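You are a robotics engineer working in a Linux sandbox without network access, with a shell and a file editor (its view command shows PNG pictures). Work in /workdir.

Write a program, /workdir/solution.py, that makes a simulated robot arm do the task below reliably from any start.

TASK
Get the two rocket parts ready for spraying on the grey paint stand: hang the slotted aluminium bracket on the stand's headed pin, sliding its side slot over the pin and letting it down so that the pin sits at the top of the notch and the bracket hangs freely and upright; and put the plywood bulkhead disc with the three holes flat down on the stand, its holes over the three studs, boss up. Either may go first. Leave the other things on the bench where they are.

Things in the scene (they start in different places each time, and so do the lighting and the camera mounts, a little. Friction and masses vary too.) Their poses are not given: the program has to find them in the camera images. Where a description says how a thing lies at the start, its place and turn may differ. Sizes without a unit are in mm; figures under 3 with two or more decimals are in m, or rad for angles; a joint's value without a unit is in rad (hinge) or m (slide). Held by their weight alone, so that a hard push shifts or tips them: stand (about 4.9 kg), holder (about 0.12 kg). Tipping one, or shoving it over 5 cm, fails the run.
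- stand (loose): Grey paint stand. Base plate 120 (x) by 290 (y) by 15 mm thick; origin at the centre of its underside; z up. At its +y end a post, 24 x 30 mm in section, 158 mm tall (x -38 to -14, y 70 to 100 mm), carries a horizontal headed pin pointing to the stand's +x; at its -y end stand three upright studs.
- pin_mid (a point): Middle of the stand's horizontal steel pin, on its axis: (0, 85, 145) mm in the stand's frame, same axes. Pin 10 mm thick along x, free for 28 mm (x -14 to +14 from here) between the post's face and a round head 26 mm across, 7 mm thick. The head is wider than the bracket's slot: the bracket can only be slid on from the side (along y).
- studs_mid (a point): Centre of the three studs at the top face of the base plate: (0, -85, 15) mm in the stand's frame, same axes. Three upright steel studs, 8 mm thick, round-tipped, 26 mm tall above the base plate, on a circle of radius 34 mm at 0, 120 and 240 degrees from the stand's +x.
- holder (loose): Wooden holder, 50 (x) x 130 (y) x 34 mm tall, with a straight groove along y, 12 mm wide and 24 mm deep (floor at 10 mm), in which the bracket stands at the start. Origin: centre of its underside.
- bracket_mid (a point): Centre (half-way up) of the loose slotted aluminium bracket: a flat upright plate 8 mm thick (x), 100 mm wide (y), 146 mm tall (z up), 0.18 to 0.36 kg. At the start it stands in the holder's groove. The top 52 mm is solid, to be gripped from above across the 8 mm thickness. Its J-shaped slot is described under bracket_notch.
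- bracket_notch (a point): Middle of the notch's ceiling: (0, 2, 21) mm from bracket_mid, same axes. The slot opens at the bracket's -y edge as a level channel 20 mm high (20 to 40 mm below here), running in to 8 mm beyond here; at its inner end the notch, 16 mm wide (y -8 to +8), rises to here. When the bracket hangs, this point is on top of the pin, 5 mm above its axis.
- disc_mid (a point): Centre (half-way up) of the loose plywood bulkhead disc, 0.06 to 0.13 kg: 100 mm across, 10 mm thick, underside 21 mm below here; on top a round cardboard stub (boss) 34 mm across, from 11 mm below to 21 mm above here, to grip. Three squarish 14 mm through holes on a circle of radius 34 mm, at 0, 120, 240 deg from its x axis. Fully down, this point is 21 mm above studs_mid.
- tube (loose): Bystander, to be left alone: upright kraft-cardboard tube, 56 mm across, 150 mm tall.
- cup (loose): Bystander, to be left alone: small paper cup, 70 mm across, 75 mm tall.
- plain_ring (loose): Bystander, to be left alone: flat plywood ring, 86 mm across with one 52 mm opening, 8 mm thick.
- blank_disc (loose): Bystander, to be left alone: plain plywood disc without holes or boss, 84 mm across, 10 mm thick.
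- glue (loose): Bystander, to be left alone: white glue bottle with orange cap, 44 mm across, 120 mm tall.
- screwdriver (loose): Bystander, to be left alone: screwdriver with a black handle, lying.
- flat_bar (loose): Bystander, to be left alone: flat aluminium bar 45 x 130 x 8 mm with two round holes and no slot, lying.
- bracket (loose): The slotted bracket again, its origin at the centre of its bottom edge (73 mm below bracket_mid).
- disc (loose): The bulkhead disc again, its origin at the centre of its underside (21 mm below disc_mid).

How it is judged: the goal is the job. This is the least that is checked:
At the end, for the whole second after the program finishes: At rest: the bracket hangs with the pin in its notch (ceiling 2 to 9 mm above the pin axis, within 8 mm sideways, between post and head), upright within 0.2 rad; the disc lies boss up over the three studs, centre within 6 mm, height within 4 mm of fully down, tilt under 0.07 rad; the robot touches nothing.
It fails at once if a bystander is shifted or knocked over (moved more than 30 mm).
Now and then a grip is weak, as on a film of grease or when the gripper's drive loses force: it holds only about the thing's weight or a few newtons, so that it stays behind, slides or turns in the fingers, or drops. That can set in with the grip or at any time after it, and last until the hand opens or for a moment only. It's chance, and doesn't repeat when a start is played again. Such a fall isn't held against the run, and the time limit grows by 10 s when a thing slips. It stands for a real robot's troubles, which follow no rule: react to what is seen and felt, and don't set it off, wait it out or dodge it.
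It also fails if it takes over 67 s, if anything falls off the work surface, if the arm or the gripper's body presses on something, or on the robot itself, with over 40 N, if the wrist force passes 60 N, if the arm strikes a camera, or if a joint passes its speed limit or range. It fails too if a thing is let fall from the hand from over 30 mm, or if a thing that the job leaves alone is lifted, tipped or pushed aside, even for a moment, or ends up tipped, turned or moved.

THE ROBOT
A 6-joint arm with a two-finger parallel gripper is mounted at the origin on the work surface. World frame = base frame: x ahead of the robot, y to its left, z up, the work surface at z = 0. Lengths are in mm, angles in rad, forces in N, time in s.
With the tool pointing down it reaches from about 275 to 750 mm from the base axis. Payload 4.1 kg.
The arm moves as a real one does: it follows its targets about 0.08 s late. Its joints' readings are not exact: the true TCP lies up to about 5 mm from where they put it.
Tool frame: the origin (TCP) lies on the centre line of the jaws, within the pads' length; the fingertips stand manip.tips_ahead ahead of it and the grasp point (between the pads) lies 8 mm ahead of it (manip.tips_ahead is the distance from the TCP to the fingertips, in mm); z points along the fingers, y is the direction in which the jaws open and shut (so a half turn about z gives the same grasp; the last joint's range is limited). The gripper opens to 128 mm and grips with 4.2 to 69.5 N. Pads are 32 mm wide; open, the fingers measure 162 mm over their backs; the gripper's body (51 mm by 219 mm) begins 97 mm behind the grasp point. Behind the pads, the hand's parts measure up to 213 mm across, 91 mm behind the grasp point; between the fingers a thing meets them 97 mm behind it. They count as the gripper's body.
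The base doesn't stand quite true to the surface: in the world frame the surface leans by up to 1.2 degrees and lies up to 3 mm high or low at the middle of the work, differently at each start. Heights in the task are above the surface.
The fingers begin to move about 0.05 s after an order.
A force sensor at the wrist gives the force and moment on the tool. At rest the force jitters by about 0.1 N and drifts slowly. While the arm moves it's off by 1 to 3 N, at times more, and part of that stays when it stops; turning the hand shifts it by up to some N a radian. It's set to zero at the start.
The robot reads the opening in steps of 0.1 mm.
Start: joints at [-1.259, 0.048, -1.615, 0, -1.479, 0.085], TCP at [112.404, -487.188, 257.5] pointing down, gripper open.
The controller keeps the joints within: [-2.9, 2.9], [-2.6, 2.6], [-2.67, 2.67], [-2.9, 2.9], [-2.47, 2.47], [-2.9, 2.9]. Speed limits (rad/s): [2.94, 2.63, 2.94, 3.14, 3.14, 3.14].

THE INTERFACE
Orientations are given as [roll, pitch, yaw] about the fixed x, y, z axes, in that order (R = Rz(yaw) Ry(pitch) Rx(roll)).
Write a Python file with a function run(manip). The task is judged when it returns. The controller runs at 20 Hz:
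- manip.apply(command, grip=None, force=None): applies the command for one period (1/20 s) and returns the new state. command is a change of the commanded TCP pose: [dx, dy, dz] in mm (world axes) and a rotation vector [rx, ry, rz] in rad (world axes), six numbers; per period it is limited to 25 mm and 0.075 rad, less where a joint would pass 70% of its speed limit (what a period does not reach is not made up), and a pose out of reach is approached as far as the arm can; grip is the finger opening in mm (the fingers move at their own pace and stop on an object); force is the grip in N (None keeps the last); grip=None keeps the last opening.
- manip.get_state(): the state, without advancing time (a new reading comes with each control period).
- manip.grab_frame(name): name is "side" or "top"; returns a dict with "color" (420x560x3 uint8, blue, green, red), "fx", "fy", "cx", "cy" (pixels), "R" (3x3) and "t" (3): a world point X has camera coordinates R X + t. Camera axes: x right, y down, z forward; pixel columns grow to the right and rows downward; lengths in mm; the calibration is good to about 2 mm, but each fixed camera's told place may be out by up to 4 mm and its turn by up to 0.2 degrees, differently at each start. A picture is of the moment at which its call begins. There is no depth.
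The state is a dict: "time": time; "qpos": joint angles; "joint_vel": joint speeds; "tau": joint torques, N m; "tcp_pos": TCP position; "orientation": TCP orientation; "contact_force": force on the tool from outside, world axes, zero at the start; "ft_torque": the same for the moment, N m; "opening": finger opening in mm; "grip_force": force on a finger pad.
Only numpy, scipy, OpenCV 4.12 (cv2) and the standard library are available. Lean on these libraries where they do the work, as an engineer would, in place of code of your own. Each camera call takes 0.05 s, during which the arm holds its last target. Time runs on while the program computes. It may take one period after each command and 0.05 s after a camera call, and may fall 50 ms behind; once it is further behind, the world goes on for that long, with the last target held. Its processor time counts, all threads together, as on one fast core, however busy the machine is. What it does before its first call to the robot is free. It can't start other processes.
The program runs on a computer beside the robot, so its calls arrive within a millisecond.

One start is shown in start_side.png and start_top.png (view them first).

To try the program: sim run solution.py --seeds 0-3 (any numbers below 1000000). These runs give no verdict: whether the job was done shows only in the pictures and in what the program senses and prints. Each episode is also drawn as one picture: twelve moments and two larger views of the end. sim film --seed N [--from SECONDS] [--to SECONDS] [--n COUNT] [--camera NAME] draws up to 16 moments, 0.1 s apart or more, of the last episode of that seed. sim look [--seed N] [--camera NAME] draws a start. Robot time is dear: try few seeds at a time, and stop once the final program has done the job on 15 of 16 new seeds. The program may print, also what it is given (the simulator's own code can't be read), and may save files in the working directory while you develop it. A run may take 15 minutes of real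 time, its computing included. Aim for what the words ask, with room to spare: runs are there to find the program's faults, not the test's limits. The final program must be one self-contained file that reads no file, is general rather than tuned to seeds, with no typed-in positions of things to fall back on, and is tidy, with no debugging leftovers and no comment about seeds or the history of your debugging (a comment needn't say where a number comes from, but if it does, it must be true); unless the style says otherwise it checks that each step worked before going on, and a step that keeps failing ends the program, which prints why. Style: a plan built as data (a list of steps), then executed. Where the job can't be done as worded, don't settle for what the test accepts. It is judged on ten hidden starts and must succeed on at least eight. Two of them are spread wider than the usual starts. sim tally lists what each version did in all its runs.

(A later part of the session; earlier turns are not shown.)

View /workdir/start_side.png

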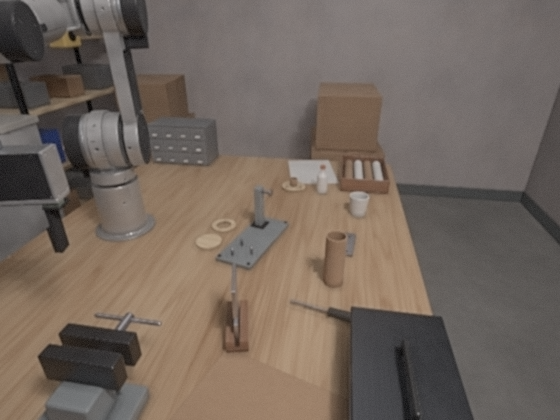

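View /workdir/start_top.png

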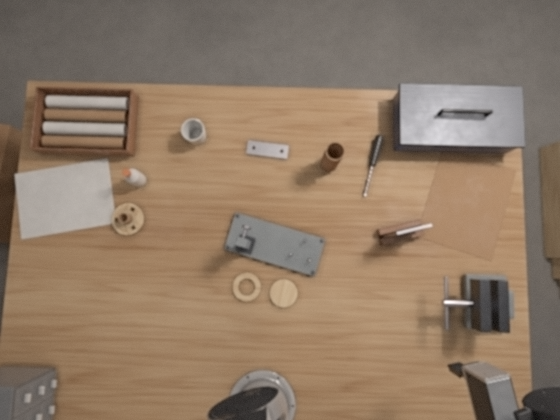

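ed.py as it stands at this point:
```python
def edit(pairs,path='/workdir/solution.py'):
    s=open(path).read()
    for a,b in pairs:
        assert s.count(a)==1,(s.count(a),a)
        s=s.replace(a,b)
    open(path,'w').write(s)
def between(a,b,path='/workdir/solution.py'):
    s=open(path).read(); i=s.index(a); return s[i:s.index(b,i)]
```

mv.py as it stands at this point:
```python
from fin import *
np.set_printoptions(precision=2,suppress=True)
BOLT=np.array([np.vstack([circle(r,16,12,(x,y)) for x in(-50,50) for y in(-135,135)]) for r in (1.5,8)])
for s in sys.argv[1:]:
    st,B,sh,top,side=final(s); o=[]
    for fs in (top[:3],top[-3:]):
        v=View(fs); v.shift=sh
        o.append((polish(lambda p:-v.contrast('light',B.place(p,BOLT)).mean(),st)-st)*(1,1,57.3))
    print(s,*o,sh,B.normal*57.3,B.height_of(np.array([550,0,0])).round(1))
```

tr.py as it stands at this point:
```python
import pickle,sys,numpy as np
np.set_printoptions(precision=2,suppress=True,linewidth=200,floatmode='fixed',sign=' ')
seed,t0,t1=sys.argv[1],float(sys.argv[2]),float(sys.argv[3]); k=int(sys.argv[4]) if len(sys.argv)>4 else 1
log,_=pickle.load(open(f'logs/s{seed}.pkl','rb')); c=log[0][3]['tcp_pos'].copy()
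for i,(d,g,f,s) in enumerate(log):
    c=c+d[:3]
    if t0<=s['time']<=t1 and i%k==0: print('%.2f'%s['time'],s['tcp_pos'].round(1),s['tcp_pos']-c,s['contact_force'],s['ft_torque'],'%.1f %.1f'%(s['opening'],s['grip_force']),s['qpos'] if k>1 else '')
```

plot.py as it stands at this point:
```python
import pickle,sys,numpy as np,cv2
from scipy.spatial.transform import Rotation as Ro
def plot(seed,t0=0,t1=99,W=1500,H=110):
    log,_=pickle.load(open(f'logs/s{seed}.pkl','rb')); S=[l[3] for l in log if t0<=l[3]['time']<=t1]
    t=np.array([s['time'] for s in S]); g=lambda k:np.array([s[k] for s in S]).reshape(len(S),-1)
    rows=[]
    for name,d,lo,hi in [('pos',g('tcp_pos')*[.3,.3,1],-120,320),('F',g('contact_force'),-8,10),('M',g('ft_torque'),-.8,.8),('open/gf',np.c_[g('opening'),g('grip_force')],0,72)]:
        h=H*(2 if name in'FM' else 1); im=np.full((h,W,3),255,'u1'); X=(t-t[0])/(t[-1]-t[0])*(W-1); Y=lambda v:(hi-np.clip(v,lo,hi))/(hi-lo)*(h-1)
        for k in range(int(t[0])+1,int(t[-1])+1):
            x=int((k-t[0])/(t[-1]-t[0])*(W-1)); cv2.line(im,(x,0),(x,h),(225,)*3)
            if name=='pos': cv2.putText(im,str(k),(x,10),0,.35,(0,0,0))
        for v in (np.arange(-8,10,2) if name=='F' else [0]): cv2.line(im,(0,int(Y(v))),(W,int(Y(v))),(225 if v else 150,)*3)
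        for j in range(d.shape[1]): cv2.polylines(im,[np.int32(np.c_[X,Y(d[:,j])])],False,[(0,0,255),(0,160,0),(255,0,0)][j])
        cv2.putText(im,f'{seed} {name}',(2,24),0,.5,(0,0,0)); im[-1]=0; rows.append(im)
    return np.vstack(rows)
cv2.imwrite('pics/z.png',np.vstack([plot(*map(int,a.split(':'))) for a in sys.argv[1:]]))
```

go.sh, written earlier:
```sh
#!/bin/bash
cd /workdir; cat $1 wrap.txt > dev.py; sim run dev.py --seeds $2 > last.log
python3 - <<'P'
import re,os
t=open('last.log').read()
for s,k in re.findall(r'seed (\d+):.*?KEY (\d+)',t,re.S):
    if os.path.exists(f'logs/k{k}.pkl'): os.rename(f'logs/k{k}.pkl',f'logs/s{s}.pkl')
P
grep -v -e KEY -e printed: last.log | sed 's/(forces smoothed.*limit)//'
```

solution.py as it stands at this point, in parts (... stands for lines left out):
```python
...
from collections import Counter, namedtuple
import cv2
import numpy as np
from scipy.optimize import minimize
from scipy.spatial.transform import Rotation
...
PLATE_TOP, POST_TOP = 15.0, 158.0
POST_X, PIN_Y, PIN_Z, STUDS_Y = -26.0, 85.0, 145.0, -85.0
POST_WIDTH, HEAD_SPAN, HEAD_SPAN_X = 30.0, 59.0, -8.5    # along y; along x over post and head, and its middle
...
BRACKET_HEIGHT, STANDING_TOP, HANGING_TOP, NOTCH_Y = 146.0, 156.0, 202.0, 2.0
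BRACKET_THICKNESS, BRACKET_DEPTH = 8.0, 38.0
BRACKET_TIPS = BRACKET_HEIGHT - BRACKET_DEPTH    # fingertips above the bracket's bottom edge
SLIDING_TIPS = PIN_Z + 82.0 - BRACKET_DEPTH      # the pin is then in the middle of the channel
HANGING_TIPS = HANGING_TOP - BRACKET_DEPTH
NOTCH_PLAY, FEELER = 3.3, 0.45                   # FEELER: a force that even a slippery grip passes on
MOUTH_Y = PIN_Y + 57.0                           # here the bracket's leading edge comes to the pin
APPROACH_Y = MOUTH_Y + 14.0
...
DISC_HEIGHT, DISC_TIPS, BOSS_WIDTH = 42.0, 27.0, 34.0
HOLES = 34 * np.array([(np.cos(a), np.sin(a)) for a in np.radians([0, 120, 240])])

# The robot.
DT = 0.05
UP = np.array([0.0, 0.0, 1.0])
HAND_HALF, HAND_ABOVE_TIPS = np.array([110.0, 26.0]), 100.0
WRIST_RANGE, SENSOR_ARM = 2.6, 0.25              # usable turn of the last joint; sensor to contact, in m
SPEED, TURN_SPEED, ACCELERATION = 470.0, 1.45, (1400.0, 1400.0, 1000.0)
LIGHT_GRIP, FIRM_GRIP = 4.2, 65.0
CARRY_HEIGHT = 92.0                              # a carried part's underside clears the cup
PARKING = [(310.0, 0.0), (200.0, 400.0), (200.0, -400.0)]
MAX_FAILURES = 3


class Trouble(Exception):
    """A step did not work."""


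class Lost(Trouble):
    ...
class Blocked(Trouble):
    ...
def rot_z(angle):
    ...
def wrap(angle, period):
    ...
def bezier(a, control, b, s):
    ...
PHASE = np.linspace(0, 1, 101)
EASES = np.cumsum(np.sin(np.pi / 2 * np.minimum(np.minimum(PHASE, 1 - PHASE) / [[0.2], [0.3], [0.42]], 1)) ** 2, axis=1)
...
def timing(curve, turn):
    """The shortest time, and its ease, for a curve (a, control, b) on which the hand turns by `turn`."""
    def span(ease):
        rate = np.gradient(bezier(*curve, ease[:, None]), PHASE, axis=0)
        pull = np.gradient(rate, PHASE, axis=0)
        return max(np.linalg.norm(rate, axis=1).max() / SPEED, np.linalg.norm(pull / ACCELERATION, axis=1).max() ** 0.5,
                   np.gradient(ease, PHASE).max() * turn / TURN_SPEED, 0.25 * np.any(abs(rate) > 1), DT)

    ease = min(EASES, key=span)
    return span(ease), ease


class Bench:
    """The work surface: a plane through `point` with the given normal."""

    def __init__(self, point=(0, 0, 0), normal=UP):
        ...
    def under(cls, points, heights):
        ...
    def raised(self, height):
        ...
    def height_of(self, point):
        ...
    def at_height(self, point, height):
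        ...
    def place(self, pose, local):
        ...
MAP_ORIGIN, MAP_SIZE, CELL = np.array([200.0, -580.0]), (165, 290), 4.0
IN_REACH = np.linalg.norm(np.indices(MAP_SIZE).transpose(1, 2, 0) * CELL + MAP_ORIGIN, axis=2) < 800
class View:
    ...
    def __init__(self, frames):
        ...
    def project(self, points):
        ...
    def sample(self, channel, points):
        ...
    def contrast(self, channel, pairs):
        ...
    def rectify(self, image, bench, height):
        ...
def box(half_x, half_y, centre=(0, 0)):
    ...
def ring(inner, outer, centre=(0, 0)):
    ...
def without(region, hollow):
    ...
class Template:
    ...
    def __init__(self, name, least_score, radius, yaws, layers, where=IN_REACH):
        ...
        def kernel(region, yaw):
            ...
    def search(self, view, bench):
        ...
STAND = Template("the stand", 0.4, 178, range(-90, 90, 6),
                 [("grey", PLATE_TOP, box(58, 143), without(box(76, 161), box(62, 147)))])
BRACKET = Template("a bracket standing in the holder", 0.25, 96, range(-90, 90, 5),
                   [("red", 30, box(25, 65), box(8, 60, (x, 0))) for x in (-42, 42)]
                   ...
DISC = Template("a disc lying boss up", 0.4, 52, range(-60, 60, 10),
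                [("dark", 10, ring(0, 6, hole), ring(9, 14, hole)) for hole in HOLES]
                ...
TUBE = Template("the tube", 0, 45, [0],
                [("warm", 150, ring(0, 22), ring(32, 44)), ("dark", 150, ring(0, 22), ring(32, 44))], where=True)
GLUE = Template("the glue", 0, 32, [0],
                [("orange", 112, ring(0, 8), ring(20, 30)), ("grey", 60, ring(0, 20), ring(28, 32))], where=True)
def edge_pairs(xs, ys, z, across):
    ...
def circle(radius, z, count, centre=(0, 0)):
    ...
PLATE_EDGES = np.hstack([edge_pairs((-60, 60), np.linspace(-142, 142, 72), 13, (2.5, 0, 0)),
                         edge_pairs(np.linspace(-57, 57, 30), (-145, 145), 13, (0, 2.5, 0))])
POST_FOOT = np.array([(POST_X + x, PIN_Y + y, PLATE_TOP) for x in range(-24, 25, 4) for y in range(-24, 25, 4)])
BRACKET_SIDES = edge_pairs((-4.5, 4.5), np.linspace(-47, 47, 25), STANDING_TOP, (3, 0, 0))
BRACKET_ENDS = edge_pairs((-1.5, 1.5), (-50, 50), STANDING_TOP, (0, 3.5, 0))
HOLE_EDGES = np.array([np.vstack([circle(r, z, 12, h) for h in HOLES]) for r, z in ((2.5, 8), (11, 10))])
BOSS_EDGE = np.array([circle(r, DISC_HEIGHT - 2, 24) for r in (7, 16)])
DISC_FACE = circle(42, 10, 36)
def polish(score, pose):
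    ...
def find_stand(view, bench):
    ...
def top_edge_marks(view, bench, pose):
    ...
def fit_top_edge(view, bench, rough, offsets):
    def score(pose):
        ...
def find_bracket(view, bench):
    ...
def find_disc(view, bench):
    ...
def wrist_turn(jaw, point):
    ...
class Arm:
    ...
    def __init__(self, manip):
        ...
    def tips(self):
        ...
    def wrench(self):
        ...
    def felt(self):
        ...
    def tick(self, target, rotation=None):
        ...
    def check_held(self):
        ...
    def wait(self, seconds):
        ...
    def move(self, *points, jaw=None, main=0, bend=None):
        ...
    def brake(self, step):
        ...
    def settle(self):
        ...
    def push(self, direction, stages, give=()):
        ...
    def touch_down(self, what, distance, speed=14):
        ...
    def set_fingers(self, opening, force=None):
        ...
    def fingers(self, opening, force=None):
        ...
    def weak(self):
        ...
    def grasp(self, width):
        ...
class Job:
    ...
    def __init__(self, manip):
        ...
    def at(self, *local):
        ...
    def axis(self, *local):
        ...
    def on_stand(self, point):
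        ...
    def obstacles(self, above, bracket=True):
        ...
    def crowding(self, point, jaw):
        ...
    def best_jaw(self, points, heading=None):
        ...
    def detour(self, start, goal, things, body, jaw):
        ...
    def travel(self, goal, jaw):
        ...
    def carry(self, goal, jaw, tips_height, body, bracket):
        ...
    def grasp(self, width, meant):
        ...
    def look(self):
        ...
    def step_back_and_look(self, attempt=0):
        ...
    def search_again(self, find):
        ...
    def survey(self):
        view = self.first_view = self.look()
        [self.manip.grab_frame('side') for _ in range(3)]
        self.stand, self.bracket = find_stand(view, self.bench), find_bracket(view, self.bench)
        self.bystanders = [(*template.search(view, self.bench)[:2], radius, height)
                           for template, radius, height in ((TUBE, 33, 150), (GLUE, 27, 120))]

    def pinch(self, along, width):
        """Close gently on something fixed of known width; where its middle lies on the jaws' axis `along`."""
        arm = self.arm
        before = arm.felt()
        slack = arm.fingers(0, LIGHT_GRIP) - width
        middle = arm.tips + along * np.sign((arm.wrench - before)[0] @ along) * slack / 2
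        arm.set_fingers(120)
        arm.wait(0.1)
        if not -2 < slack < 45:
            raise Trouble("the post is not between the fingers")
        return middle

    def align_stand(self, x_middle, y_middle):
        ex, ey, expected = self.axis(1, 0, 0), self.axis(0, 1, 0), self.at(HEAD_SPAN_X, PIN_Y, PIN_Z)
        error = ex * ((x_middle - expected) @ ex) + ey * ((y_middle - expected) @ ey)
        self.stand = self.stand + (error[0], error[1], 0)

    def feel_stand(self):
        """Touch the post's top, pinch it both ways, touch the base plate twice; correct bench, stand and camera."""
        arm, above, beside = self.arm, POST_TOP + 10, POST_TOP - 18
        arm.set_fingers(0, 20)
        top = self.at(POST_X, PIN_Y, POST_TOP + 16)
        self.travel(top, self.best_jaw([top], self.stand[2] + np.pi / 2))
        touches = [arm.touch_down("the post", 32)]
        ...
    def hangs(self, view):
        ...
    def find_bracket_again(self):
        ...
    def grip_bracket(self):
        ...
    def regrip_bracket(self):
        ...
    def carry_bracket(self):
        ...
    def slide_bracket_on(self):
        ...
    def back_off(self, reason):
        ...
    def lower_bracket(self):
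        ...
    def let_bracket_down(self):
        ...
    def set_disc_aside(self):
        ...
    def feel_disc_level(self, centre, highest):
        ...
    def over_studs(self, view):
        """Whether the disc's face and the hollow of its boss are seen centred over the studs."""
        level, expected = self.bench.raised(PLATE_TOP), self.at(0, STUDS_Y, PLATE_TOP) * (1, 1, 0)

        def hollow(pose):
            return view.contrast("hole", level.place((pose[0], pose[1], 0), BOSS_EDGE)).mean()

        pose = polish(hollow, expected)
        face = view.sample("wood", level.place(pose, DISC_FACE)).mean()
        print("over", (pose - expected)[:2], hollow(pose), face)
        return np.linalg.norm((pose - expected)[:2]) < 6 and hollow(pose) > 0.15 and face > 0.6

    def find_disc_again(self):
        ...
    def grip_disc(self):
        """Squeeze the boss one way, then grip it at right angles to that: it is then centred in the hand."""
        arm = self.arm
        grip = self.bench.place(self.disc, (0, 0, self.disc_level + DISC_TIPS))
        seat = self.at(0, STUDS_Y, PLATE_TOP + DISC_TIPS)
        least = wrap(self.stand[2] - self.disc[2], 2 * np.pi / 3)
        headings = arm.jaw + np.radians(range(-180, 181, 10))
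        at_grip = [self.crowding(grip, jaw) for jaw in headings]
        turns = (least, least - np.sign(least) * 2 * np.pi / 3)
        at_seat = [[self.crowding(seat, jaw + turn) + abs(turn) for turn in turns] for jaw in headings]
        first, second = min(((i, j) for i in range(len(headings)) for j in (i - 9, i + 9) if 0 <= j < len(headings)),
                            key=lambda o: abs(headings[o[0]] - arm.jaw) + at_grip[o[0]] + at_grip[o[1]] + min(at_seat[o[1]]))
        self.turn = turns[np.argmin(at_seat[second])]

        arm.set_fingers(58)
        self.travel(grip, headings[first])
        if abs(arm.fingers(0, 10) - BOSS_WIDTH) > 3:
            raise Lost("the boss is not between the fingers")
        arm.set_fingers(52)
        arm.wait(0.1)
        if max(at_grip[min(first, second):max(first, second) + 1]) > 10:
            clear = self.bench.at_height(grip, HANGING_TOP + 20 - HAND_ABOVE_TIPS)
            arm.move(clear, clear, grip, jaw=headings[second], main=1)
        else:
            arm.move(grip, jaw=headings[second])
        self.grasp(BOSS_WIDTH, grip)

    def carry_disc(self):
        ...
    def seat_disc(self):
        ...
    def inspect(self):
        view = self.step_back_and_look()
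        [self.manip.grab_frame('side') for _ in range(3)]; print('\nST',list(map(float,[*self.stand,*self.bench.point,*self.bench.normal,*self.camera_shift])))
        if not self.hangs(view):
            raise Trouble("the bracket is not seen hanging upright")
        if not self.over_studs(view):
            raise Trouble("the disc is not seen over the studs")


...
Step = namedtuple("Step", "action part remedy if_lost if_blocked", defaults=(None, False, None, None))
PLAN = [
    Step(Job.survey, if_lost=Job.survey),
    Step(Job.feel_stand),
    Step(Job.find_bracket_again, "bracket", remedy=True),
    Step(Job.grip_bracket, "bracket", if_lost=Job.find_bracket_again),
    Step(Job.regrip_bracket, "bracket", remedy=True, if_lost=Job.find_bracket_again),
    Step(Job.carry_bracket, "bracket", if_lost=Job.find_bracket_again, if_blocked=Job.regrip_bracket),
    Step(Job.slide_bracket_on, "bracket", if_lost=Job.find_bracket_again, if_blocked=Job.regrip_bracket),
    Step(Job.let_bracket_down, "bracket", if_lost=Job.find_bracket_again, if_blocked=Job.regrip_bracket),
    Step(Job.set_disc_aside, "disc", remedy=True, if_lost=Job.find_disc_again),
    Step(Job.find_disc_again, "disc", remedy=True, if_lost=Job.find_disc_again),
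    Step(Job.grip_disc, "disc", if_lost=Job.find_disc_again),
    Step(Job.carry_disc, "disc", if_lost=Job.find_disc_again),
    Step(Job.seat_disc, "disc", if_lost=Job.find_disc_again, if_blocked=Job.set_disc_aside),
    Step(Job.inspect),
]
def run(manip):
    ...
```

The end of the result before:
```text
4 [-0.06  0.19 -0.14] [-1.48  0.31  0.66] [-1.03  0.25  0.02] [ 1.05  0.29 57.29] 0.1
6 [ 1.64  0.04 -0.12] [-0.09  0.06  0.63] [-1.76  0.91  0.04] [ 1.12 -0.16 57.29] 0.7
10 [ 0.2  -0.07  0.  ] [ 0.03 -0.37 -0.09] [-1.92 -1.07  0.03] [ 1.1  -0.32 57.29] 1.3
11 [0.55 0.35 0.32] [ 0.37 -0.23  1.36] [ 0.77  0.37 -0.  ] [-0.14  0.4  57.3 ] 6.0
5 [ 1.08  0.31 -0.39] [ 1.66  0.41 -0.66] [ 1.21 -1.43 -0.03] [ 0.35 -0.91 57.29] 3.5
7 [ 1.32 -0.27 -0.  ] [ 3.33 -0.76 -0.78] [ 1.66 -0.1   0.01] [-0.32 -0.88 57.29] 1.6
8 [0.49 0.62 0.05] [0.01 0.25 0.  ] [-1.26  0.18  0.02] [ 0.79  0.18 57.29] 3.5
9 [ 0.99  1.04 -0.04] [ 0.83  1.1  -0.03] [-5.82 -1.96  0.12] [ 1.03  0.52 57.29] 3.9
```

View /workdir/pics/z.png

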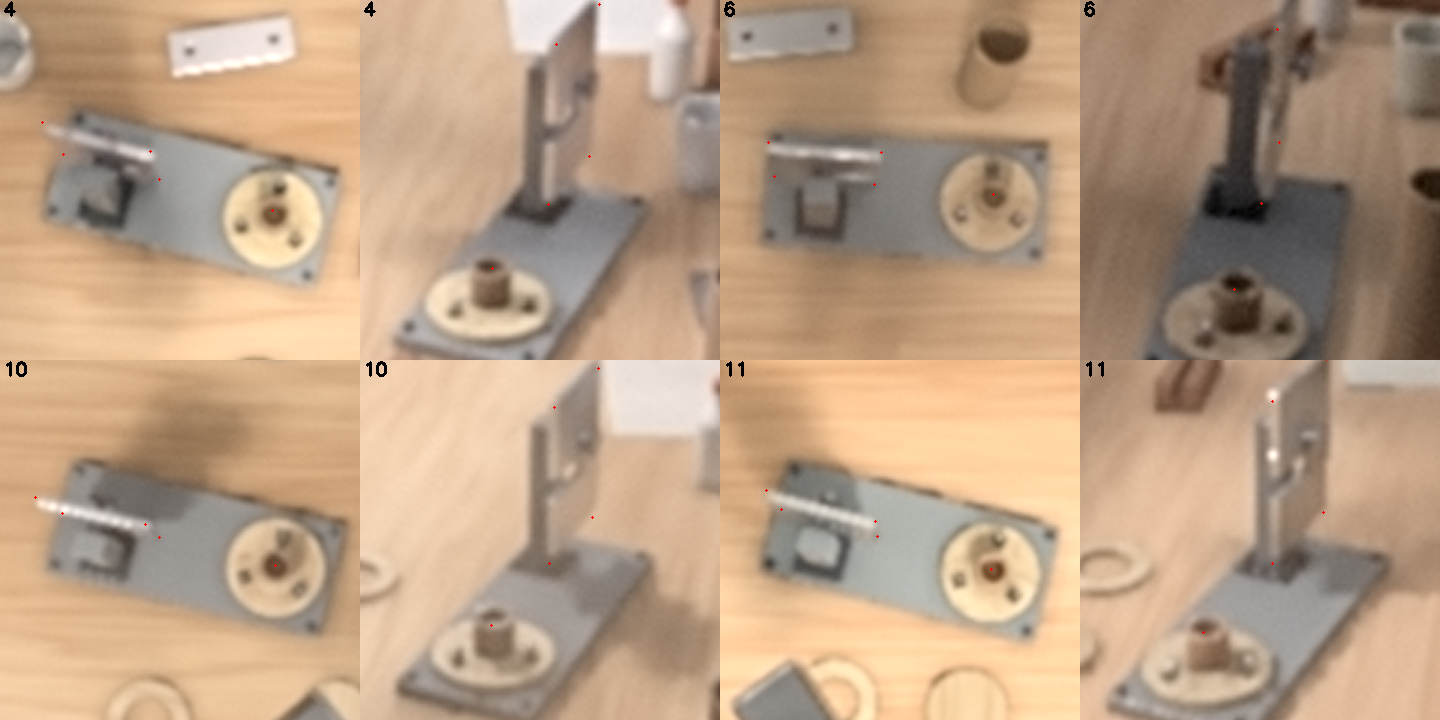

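```bash
cd /workdir; python3 - <<'E'
from ed import *
edit([
(between("    def pinch","    def align_stand"),'''    def pinch(self, along, width):
        """Close slowly until a finger meets something fixed of known width; where its middle lies on the jaws' axis."""
        arm = self.arm
        before, opening = arm.felt(), arm.state["opening"]
        while arm.state["grip_force"] < 1:
            opening -= 6 if opening > width + 26 else 1.5
            if opening < width - 12:
                raise Trouble("the post is not between the fingers")
            arm.set_fingers(opening, LIGHT_GRIP)
            arm.wait(DT)
        arm.wait(DT)
        slack = arm.state["opening"] - width
        middle = arm.tips + along * np.sign((arm.wrench - before)[1] @ along) * slack / 2
        print("pinch", round(slack, 1), (arm.wrench - before)[1] @ along)
        arm.set_fingers(106)
        arm.wait(0.1)
        return middle

'''),
("(pose - expected)[:2]) < 6","(pose - expected)[:2]) < 8"),
])
s=open('wrap.txt').read()
s=s.replace("    class M:","""    import json
    FAKE=json.load(open('/workdir/fake.json')); G={'n':0,'t':None,'was':False}
    def fake(grip,force):
        st=manip.get_state(); firm=(force==65 and grip==0)
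        if firm and not G['was']: G['n']+=1; G['t']=st['time']
        G['was']=firm
        key=str(int(abs(frames[0][2]['t'][0])*1000))
        for n,t0,dur,squeeze in FAKE.get(key,[]):
            if firm and G['n']==n and t0<=st['time']-G['t']<t0+dur:
                G.setdefault(('w',n,t0),st['opening']); return G[('w',n,t0)]-squeeze,True
        return grip,False
    class M:""").replace("st=manip.apply(c,grip,force);","g2,on=fake(grip,force); st=dict(manip.apply(c,g2,force)); log.append((np.array(c),g2,None if on else force,dict(st)))\n            if on or G.get('on',0)>0: st['grip_force']=65.\n            G['on']=4 if on else G.get('on',0)-1\n            return st\n            ")
open('wrap.txt','w').write(s)
E
cat > setfake.py <<'E'
import pickle,json,sys
d={}
for s,v in eval(sys.argv[1]).items():
    d[str(int(abs(pickle.load(open(f'data/s{s}.pkl','rb'))[1]['top'][0]['t'][0])*1000))]=v
json.dump(d,open('fake.json','w'))
E
python3 setfake.py "{12:[(1,4.0,9,1.0)],13:[(1,1.5,.06,-.5)],14:[(2,1.3,.5,-3)]}"; ./go.sh solution.py 12-14; python3 mv.py 12 13 14
```

```text
seed 12: stopped at 0.00 s: the program stopped with an error, or used up its computing time (0.0 s)
  peaks : {'wrist_N': 0.0, 'joint_speed': 0.0}
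    Traceback (most recent call last):
      File "/workdir/dev.py", line 920
        log.append((np.array(c),grip,force,st)); return st
    IndentationError: unexpected indent
seed 13: stopped at 0.00 s: the program stopped with an error, or used up its computing time (0.0 s)
  peaks : {'wrist_N': 0.0, 'joint_speed': 0.0}
    Traceback (most recent call last):
      File "/workdir/dev.py", line 920
        log.append((np.array(c),grip,force,st)); return st
    IndentationError: unexpected indent
seed 14: stopped at 0.00 s: the program stopped with an error, or used up its computing time (0.0 s)
  peaks : {'wrist_N': 0.0, 'joint_speed': 0.0}
    Traceback (most recent call last):
      File "/workdir/dev.py", line 920
        log.append((np.array(c),grip,force,st)); return st
    IndentationError: unexpected indent
3 run
Traceback (most recent call last):
  File "/workdir/mv.py", line 5, in <module>
    st,B,sh,top,side=final(s); o=[]
                     ~~~~~^^^
  File "/workdir/fin.py", line 6, in final
    p=np.array(eval(re.search(r'ST (\[.*\])',blk).group(1))); log,fr=pickle.load(open(f'logs/s{seed}.pkl','rb'))
                    ^^^^^^^^^^^^^^^^^^^^^^^^^^^^^^^^^^^
AttributeError: 'NoneType' object has no attribute 'group'
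```

```bash
cd /workdir; sed -i '/^ *log.append((np.array(c),grip,force,st)); return st/d' wrap.txt; wc -l solution.py; ./go.sh solution.py 12-14; python3 mv.py 12 13 14
```

```text
894 solution.py
seed 12: ran (43.46 s, 1.51 s of it while the program computed)
  peaks : {'wrist_N': 21.62, 'joint_speed': 0.52}
    0.0 survey; pinch 5.2 -7.684282792741104
    pinch 2.8 -4.580055562889027
    15.9 feel stand; 20.0 grip bracket; 23.2 carry bracket; slide True [-0.01  -2.999  0.193]
    26.6 slide bracket on; hang True [ 0.01  -2.629  0.038] 0.9059268773256027
    29.1 let bracket down; 34.0 grip disc; 36.6 carry disc; seat True [ 0.007 -0.101 -0.477] -0.07704474158602145
    39.4 seat disc; 
    hangs [-1.108 -4.299  0.003] 0.48896095 [0.437 0.635]
    over [ 0.36  -2.717] 1.4082866 1.0007434
    41.9 inspect; The bracket hangs on the pin and the disc is down over the studs.
seed 13: ran (33.43 s, 3.53 s of it while the program computed)
  peaks : {'wrist_N': 21.93, 'joint_speed': 0.51}
    0.0 survey; pinch 4.5 -7.5103114367395145
    pinch 0.2 -0.496017647922037
    16.6 feel stand; 21.1 grip bracket; 23.0 s: 'carry bracket' failed: the part has left the fingers
    hangs [-4.699 24.036  0.168] 0.03316322 [0. 0.]
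    hangs [ 25.944 -14.124  -0.002] 0.004664197 [0.017 0.013]
    hangs [-4.889 25.381  0.157] 0.038020503 [0.002 0.   ]
    31.3 s: 'find bracket again' failed: a bracket standing in the holder is not to be seen
    Giving up: the job is not done.
    WEAK 22.6 22.6 1
seed 14: stopped at 67.00 s: out of time (67.0 s, 2.02 s of it while the program computed)
  peaks : {'wrist_N': 24.32, 'joint_speed': 0.49}
    0.0 survey; pinch 6.1 -7.309401700858721
    pinch 0.2 3.948975876154821
    15.9 feel stand; 19.9 grip bracket; 21.8 carry bracket; slide True [-0.028 -1.859 -0.047]
    25.0 slide bracket on; hang True [ 0.032 -1.54  -0.09 ] 2.0802281953018595
    27.5 let bracket down; 32.9 grip disc; 34.9 s: 'carry disc' failed: the part has left the fingers
    over [-4.518  8.609] -0.008238852 0.088433124
    disc again [ 569.786 -195.626   -0.437] 19.0709007490644 -19.62419104081095 -81.51281410683532
    42.4 find disc again; 45.4 s: 'grip disc' failed: the boss is not between the fingers
    over [-1.895  9.948] -0.0073633194 0.0
    disc again [ 582.753 -211.239    0.232] 9.033828450005437 -32.43255112282053 -101.80665899042856
    53.5 find disc again; 58.5 grip disc; 60.5 carry disc; seat True [-0.225 -1.859  6.578] -0.08167490167819899
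    felt gap -0.389706467615504
    65.5 seat disc; 
3 run
12 [ 0.53 -0.9  -0.13] [ 1.48 -0.82 -0.42] [-2.16 -4.18  0.03] [-0.51  0.63 57.29] 2.1
Traceback (most recent call last):
  File "/workdir/mv.py", line 5, in <module>
    st,B,sh,top,side=final(s); o=[]
                     ~~~~~^^^
  File "/workdir/fin.py", line 6, in final
    p=np.array(eval(re.search(r'ST (\[.*\])',blk).group(1))); log,fr=pickle.load(open(f'logs/s{seed}.pkl','rb'))
                    ^^^^^^^^^^^^^^^^^^^^^^^^^^^^^^^^^^^
AttributeError: 'NoneType' object has no attribute 'group'
```

```bash
cd /workdir; python3 tr.py 12 24 26.8 3 | cut -c1-130; python3 tr.py 12 6.2 7.0; python3 tr.py 12 9.2 10.2; cp $(ls -t pics/film_*_13.png|head -1) pics/f.png; cp $(ls -t pics/film_*_14.png|head -1) pics/g.png
```

View /workdir/pics/f.png

View /workdir/pics/g.png

```text
24.06 [ 712.90  120.40  207.00] [ 0.25  1.42  0.09] [-0.16  0.41 -3.44] [-0.02  0.00  0.02] 7.8 44.8 [ 0.23  0.71 -0.88 -0.01 -1.5
24.21 [ 712.30  117.10  207.10] [ 0.27  1.41  0.14] [-0.33  0.41 -3.23] [-0.02  0.01  0.01] 7.8 44.8 [ 0.23  0.70 -0.89 -0.01 -1.5
24.36 [ 711.70  113.90  207.20] [ 0.39  1.91  0.23] [ 0.15  0.43 -3.00] [-0.01 -0.01  0.01] 7.8 44.8 [ 0.22  0.70 -0.89 -0.01 -1.5
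24.51 [ 710.80  108.80  207.10] [ 0.87  3.79 -0.00] [ 0.32  0.70 -3.19] [ 0.02 -0.01  0.03] 7.8 44.8 [ 0.22  0.69 -0.90 -0.01 -1.5
24.66 [ 708.90  100.80  207.20] [ 0.47  3.16  0.02] [ 0.01  0.45 -3.10] [-0.03 -0.01  0.02] 7.8 44.8 [ 0.21  0.68 -0.92 -0.01 -1.5
24.81 [ 707.70   93.30  207.70] [ 0.65  3.02  0.51] [-0.55  0.63 -3.03] [-0.01  0.00  0.01] 7.8 44.8 [ 0.20  0.67 -0.93 -0.01 -1.5
24.96 [ 706.30   86.10  207.60] [ 0.72  3.18  0.33] [-0.08  0.76 -3.68] [-0.01 -0.01 -0.00] 7.8 44.8 [ 0.19  0.67 -0.94 -0.01 -1.5
25.11 [ 704.80   79.00  207.50] [ 0.35  1.92  0.12] [-0.33 -0.05 -3.38] [-0.06 -0.00  0.02] 7.8 44.8 [ 0.18  0.66 -0.95 -0.01 -1.5
25.26 [ 704.00   75.00  207.80] [ 0.01  0.11  0.44] [-0.38  0.10 -3.12] [-0.04  0.02  0.00] 7.8 44.8 [ 0.17  0.65 -0.96 -0.01 -1.5
25.41 [ 704.00   74.10  207.70] [ 0.37  0.96  0.30] [ 0.07  0.34 -3.37] [-0.00 -0.03  0.01] 7.8 44.8 [ 0.17  0.65 -0.96 -0.01 -1.5
25.56 [ 703.40   72.40  207.20] [ 0.16  1.06 -0.14] [-0.30  0.47 -2.98] [-0.03 -0.02  0.02] 7.8 44.8 [ 0.17  0.65 -0.96 -0.01 -1.5
25.71 [ 703.00   70.50  207.50] [ 0.10  0.87  0.08] [-0.31  0.60 -3.09] [-0.05 -0.02  0.02] 7.8 44.8 [ 0.17  0.65 -0.97 -0.01 -1.5
25.86 [ 702.80   68.60  207.70] [ 0.19  0.81  0.31] [-0.24  0.59 -3.18] [-0.02 -0.02 -0.01] 7.8 44.8 [ 0.16  0.65 -0.97 -0.01 -1.5
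26.01 [ 702.40   66.80  207.60] [ 0.15  0.78  0.19] [-0.30  0.50 -3.18] [-0.02 -0.01  0.00] 7.8 44.8 [ 0.16  0.65 -0.97 -0.01 -1.5
26.16 [ 702.00   65.10  207.60] [ 0.12  0.77  0.14] [ 0.14  0.40 -2.90] [-0.02  0.01  0.00] 7.8 44.8 [ 0.16  0.64 -0.97 -0.01 -1.5
26.31 [ 701.70   63.30  207.70] [ 0.14  0.77  0.18] [-0.34  0.41 -2.98] [-0.02 -0.02 -0.01] 7.8 44.8 [ 0.16  0.64 -0.98 -0.01 -1.5
26.46 [ 701.30   61.50  207.70] [ 0.14  0.78  0.19] [-0.19  0.33 -3.29] [-0.03  0.00  0.02] 7.8 44.8 [ 0.15  0.64 -0.98 -0.01 -1.5
26.61 [ 701.20   61.10  207.70] [-0.14 -0.51  0.22] [ 0.52  3.37 -3.37] [ 0.81 -0.18  0.02] 7.8 44.8 [ 0.15  0.64 -0.98 -0.01 -1.5
26.76 [ 701.60   62.00  208.10] [-0.26 -1.96  0.65] [-0.25  0.07 -3.43] [-0.05  0.02  0.01] 7.8 44.8 [ 0.15  0.64 -0.98 -0.01 -1.5
6.24 [ 680.30   73.80  185.60] [-0.21 -0.01  0.75] [ 0.22 -0.09  0.25] [ 0.01  0.03 -0.00] 33.8 0.0 
6.29 [ 680.30   73.80  185.50] [-0.84  0.13  2.81] [ 0.05 -0.15  0.45] [ 0.00 -0.00 -0.02] 44.3 0.0 
6.34 [ 680.70   73.90  184.70] [-1.71  0.44  6.56] [-0.40 -0.26  0.73] [ 0.01  0.08 -0.02] 54.8 0.0 
6.39 [ 682.30   73.90  182.60] [-1.69  0.78  9.96] [ 0.01 -0.31  1.26] [ 0.02  0.03 -0.02] 65.4 0.0 
6.44 [ 684.20   73.80  178.30] [-1.41  0.93 11.36] [ 0.04 -0.69  0.76] [ 0.02  0.00 -0.01] 72.3 0.0 
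6.49 [ 685.60   73.40  172.30] [-1.44  0.81 10.48] [ 0.67 -0.60  0.50] [ 0.03 -0.02  0.00] 74.7 0.0 
6.54 [ 686.40   72.80  165.20] [-1.52  0.46  6.75] [ 0.08 -0.25 -0.28] [ 0.02 -0.04 -0.00] 75.5 0.0 
6.59 [ 686.70   72.30  158.50] [-1.61 -0.04  1.20] [ 0.23 -0.41 -1.37] [ 0.01 -0.05 -0.04] 75.8 0.0 
6.64 [ 686.30   71.80  153.70] [-1.97 -0.48 -3.56] [ 0.47 -0.58 -1.07] [-0.00 -0.01 -0.02] 75.9 0.0 
6.69 [ 686.00   71.60  151.60] [-2.26 -0.66 -5.61] [ 0.11 -0.52 -0.85] [ 0.01 -0.00  0.00] 76.0 0.0 
6.74 [ 686.20   71.70  151.90] [-2.08 -0.62 -5.29] [ 0.25 -0.16 -0.18] [ 0.02  0.01 -0.01] 76.0 0.0 
6.79 [ 686.80   71.80  153.50] [-1.54 -0.53 -3.74] [ 0.20  0.12 -0.12] [ 0.02 -0.00 -0.04] 76.0 0.0 
6.84 [ 687.50   71.90  155.50] [-0.84 -0.44 -1.69] [ 0.36 -0.24 -0.05] [ 0.03 -0.00 -0.02] 76.0 0.0 
6.89 [ 688.10   72.00  157.40] [-0.15 -0.31  0.20] [ 0.31 -0.16  0.21] [ 0.01  0.01 -0.00] 76.0 0.0 
6.94 [ 688.60   72.10  158.70] [ 0.32 -0.23  1.49] [ 0.41 -0.15  0.58] [ 0.01 -0.00 -0.01] 76.0 0.0 
6.99 [ 688.80   72.10  159.30] [ 0.54 -0.18  2.07] [ 0.48 -0.00  0.39] [ 0.01 -0.00 -0.02] 76.0 0.0 
9.24 [ 697.40   68.70  158.80] [ 0.44  1.26  1.53] [-0.37  0.23 -0.07] [-0.03 -0.01 -0.03] 106.0 0.0 
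9.29 [ 697.60   68.60  158.70] [ 0.65  1.15  1.49] [-0.03  0.57 -0.03] [-0.03 -0.02 -0.01] 106.0 0.0 
9.34 [ 697.80   68.50  158.70] [ 0.80  1.07  1.44] [-0.22  0.38  0.08] [-0.03 -0.01 -0.04] 106.0 0.0 
9.39 [ 697.80   68.40  158.60] [ 0.78  1.02  1.39] [-0.25  0.38  0.15] [-0.02 -0.01 -0.02] 106.0 0.0 
9.44 [ 697.70   68.30  158.60] [ 0.66  0.94  1.34] [-0.39  0.26 -0.05] [-0.03 -0.02 -0.01] 106.0 0.0 
9.49 [ 697.60   68.20  158.60] [ 0.58  0.80  1.32] [-0.35  0.35  0.08] [-0.03 -0.02 -0.01] 106.0 0.0 
9.54 [ 697.50   68.10  158.50] [ 0.50  0.66  1.25] [-0.15  0.40  0.13] [-0.01 -0.01  0.01] 106.0 0.0 
9.59 [ 697.50   67.90  158.40] [ 0.44  0.50  1.12] [-0.28  0.30  0.17] [-0.03 -0.02  0.01] 102.6 0.0 
9.64 [ 697.40   67.80  158.20] [ 0.39  0.37  0.97] [-0.16  0.22  0.18] [-0.02 -0.03  0.01] 97.6 0.0 
9.69 [ 697.30   67.60  158.00] [ 0.33  0.23  0.78] [-0.30  0.20  0.01] [-0.02 -0.02 -0.01] 91.8 0.0 
9.74 [ 697.30   67.60  157.80] [ 0.26  0.15  0.60] [-0.23  0.34  0.17] [-0.02 -0.02  0.00] 86.0 0.0 
9.79 [ 697.20   67.50  157.70] [ 0.22  0.09  0.49] [-0.31  0.41  0.02] [-0.02 -0.03 -0.00] 82.4 0.0 
9.84 [ 697.20   67.40  157.70] [ 0.19  0.04  0.42] [-0.33  0.25  0.13] [-0.01 -0.01  0.00] 80.2 0.0 
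9.89 [ 697.20   67.40  157.60] [ 0.17  0.01  0.39] [-0.17  0.35  0.07] [-0.02 -0.02 -0.00] 78.4 0.0 
9.94 [ 697.20   67.40  157.60] [ 0.16 -0.01  0.37] [-0.19  0.15  0.16] [-0.02 -0.01  0.00] 76.9 0.0 
9.99 [ 697.20   67.40  157.60] [ 0.15 -0.01  0.36] [-0.25  0.45  0.23] [-0.03 -0.01 -0.00] 75.3 0.0 
10.04 [ 697.10   67.40  157.60] [ 0.13 -0.01  0.36] [-0.31  0.13  0.42] [-0.03 -0.03 -0.00] 73.7 0.0 
10.09 [ 697.10   67.40  157.60] [ 0.10 -0.04  0.32] [-0.21  0.20 -0.04] [-0.03 -0.01 -0.00] 72.3 0.0 
10.14 [ 697.10   67.40  157.50] [ 0.07 -0.02  0.29] [-0.14  0.14  0.16] [-0.02 -0.01  0.01] 70.8 0.0 
10.19 [ 697.00   67.40  157.50] [ 0.04 -0.05  0.25] [-0.16  0.23  0.07] [-0.01 -0.01 -0.02] 69.3 0.0
```

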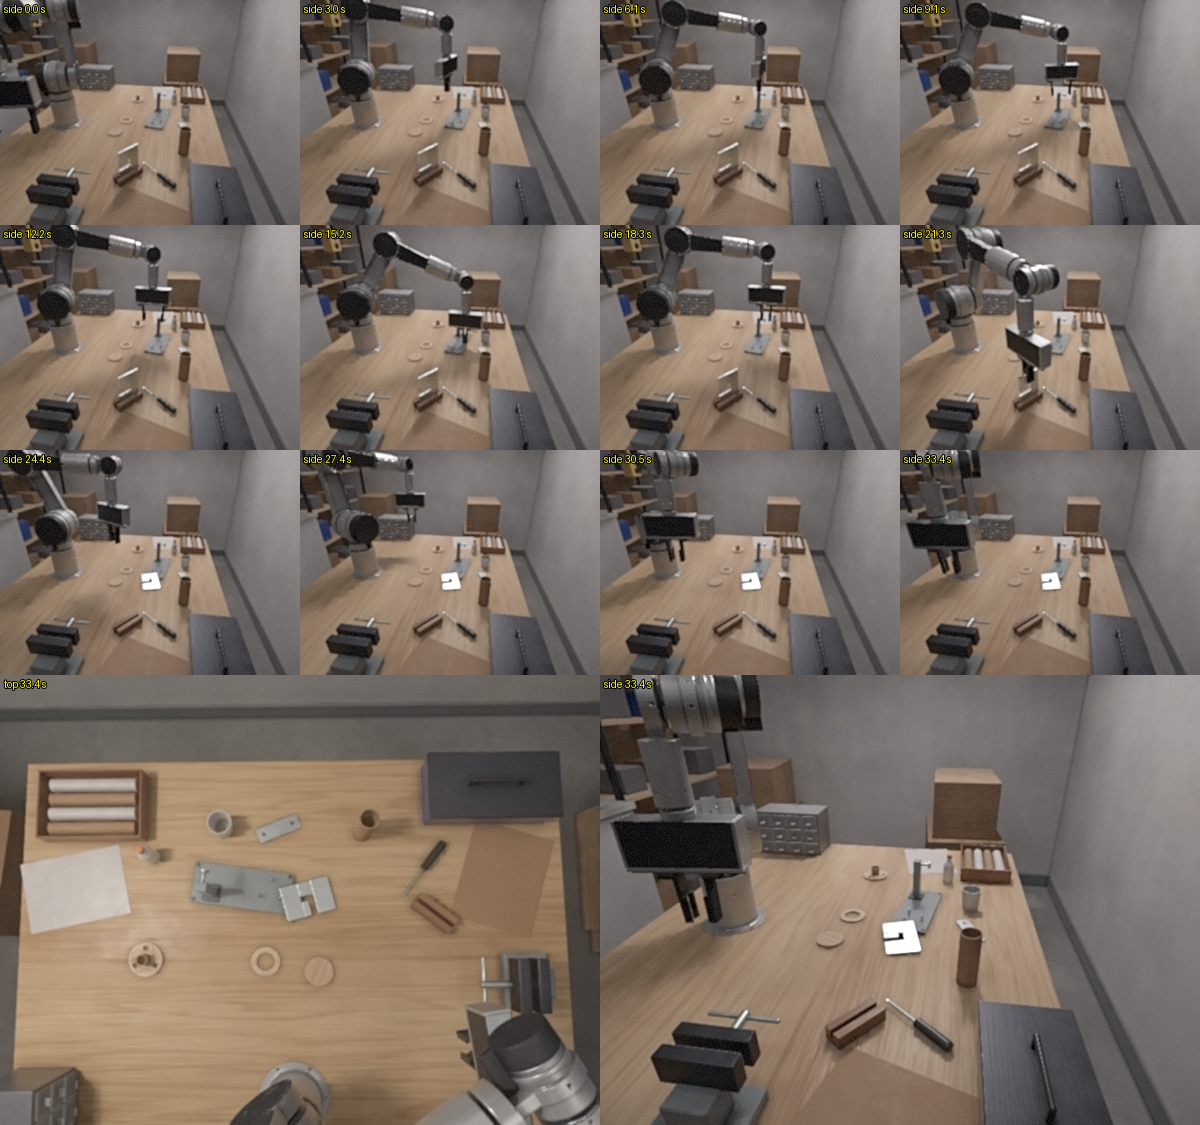

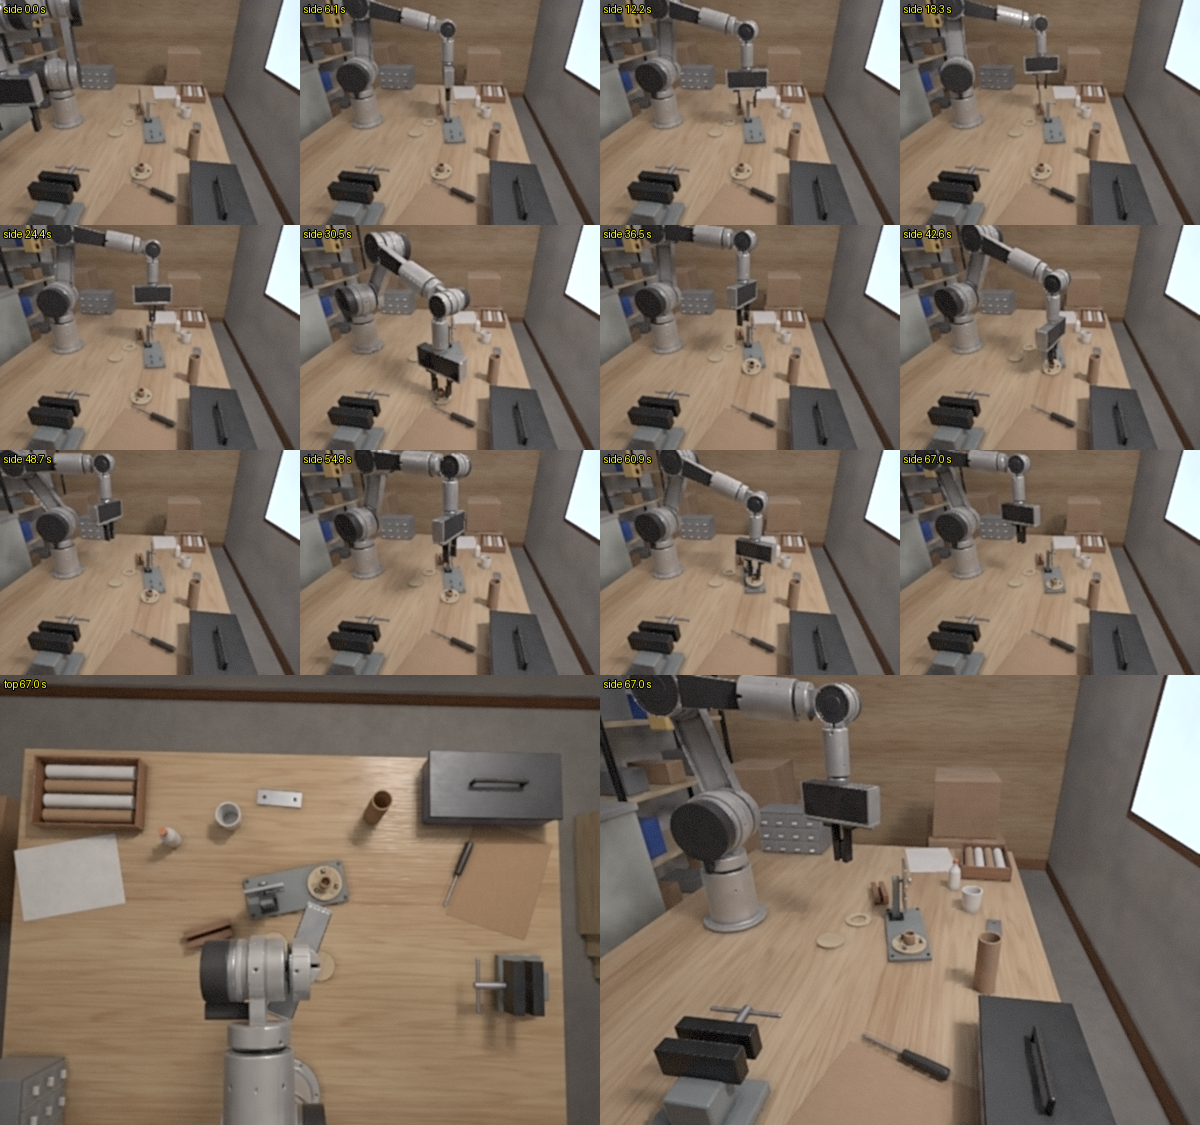

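```bash
cd /workdir; python3 tr.py 14 44.6 45.5 2 | cut -c1-130; python3 - <<'E'
from ed import *
edit([
(between("        return max(np.linalg.norm(rate","\n\n    ease = min"),'''        jerk = np.gradient(pull, PHASE, axis=0)
        speeds, pulls, jerks = (np.linalg.norm(d, axis=1).max() for d in (rate / SPEED, pull / PULL, jerk / JERK))
        return max(speeds, pulls ** (1 / 2), jerks ** (1 / 3), np.gradient(ease, PHASE).max() * turn / TURN_SPEED, DT)'''),
("SPEED, TURN_SPEED, ACCELERATION = 470.0, 1.45, (1400.0, 1400.0, 1000.0)","SPEED, TURN_SPEED = 470.0, 1.45\nPULL, JERK = (1400.0, 1400.0, 1000.0), (12000.0, 12000.0, 7000.0)    # acceleration and its rate, along x, y, z"),
("""        if abs(arm.fingers(0, 10) - BOSS_WIDTH) > 3:""","""        if not -3 < arm.fingers(0, 10) - BOSS_WIDTH < 12:    # a disc that lies tilted reads wider"""),
("        view = self.step_back_and_look()\n","""        if self.arm.state["time"] > TIME_LIMIT - 6:
            self.arm.move(self.arm.target + 30 * UP)
            print("There is no time for a last look; both parts were felt to be in place.")
            return
        view = self.step_back_and_look()
"""),
("MAX_FAILURES = 3\n","MAX_FAILURES, TIME_LIMIT = 3, 67.0\n"),
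])
s=open('wrap.txt').read()
s=s.replace("G.setdefault(('w',n,t0),st['opening']); return G[('w',n,t0)]-squeeze,True",
"""k=('w',n,t0)
                if squeeze<0: return G.setdefault(k,st['opening'])-squeeze,True
                if k not in G: G[k]=st['opening']-1.0; G['c']=0
                G['c']+=1
                if G['c']%2==0: G[k]+=(st['grip_force']-squeeze)/62
                return G[k],True""")
s=s.replace("    try: _run(M())","""    _gb=Job.grip_bracket
    def gb(job):
        _gb(job)
        if [0,0,0,0] in FAKE.get(str(int(abs(frames[0][2]['t'][0])*1000)),[]): job.turn+=min((-np.pi,np.pi),key=lambda t:abs(wrist_turn(job.arm.jaw+job.turn+t,job.at(0,150,0))))
    PLAN[3]=PLAN[3]._replace(action=gb)
    try: _run(M())""")
open('wrap.txt','w').write(s)
E
python3 setfake.py "{15:[(1,0.8,9,1.7)],16:[(1,4.0,9,1.0)],17:[(0,0,0,0)]}"; ./go.sh solution.py 15-17; python3 plot.py 15:19:32 16:19:35
```

View /workdir/pics/z.png

```text
seed 15: ran (45.51 s, 1.56 s of it while the program computed)
  peaks : {'wrist_N': 22.79, 'joint_speed': 0.52}
    0.0 survey; pinch 9.4 -7.164243418511498
    pinch 2.9 6.818600604427289
    16.6 feel stand; 21.0 s: the grip is weak
    21.7 gb; 24.1 carry bracket; slide True [-0.004 -2.358  0.016]
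    27.4 slide bracket on; hang True [ 0.021 -2.021 -0.161] 1.168814364690901
    29.9 let bracket down; 35.7 grip disc; 38.7 carry disc; seat True [ 0.285  0.016 -2.168] -0.07530560853057255
    41.6 seat disc; 
    hangs [-0.692 -2.51  -0.01 ] 0.5445325 [0.587 0.606]
    over [ 2.146 -2.033] 0.82393354 1.0003275
    43.9 inspect; The bracket hangs on the pin and the disc is down over the studs.
    WEAK 35.76 41.26 111
seed 16: ran (45.0 s, 1.45 s of it while the program computed)
  peaks : {'wrist_N': 22.1, 'joint_speed': 0.5}
    0.0 survey; pinch 4.8 6.304650436331398
    pinch 1.3 5.5802871185628655
    16.1 feel stand; 20.1 gb; 23.6 carry bracket; slide True [-0.037 -9.009  1.077]
    27.4 slide bracket on; hang True [ 0.331 -7.955 23.875] 0.9515136115215654
    caught
    hang True [ 0.353 -5.824 25.942] 0.9515136115215654
    30.1 let bracket down; 35.2 grip disc; 38.4 carry disc; seat True [ 0.073 -0.027  0.321] -0.007595304328097635
    41.1 seat disc; 
    hangs [ -1.902 -10.665  -0.02 ] 0.4464966 [0.465 0.686]
    43.4 s: 'inspect' failed: the bracket is not seen hanging upright
    Giving up: the job is not done.
seed 17: ran (26.76 s, 1.51 s of it while the program computed)
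  peaks : {'wrist_N': 34.87, 'joint_speed': 0.47}
    0.0 survey; pinch 13.4 -7.154107627316806
    pinch 5.9 5.211140850685273
    15.8 feel stand; 20.3 gb; 24.2 carry bracket; slide True [ 0.209 54.834  0.505]
    25.5 s: 'slide bracket on' failed: the bracket is jammed on the pin
    Giving up: the job is not done.
3 run
Traceback (most recent call last):
  File "/workdir/tr.py", line 4, in <module>
    log,_=pickle.load(open(f'logs/s{seed}.pkl','rb')); c=log[0][3]['tcp_pos'].copy()
                      ~~~~^^^^^^^^^^^^^^^^^^^^^^^^^^
FileNotFoundError: [Errno 2] No such file or directory: 'logs/s14.pkl'
```

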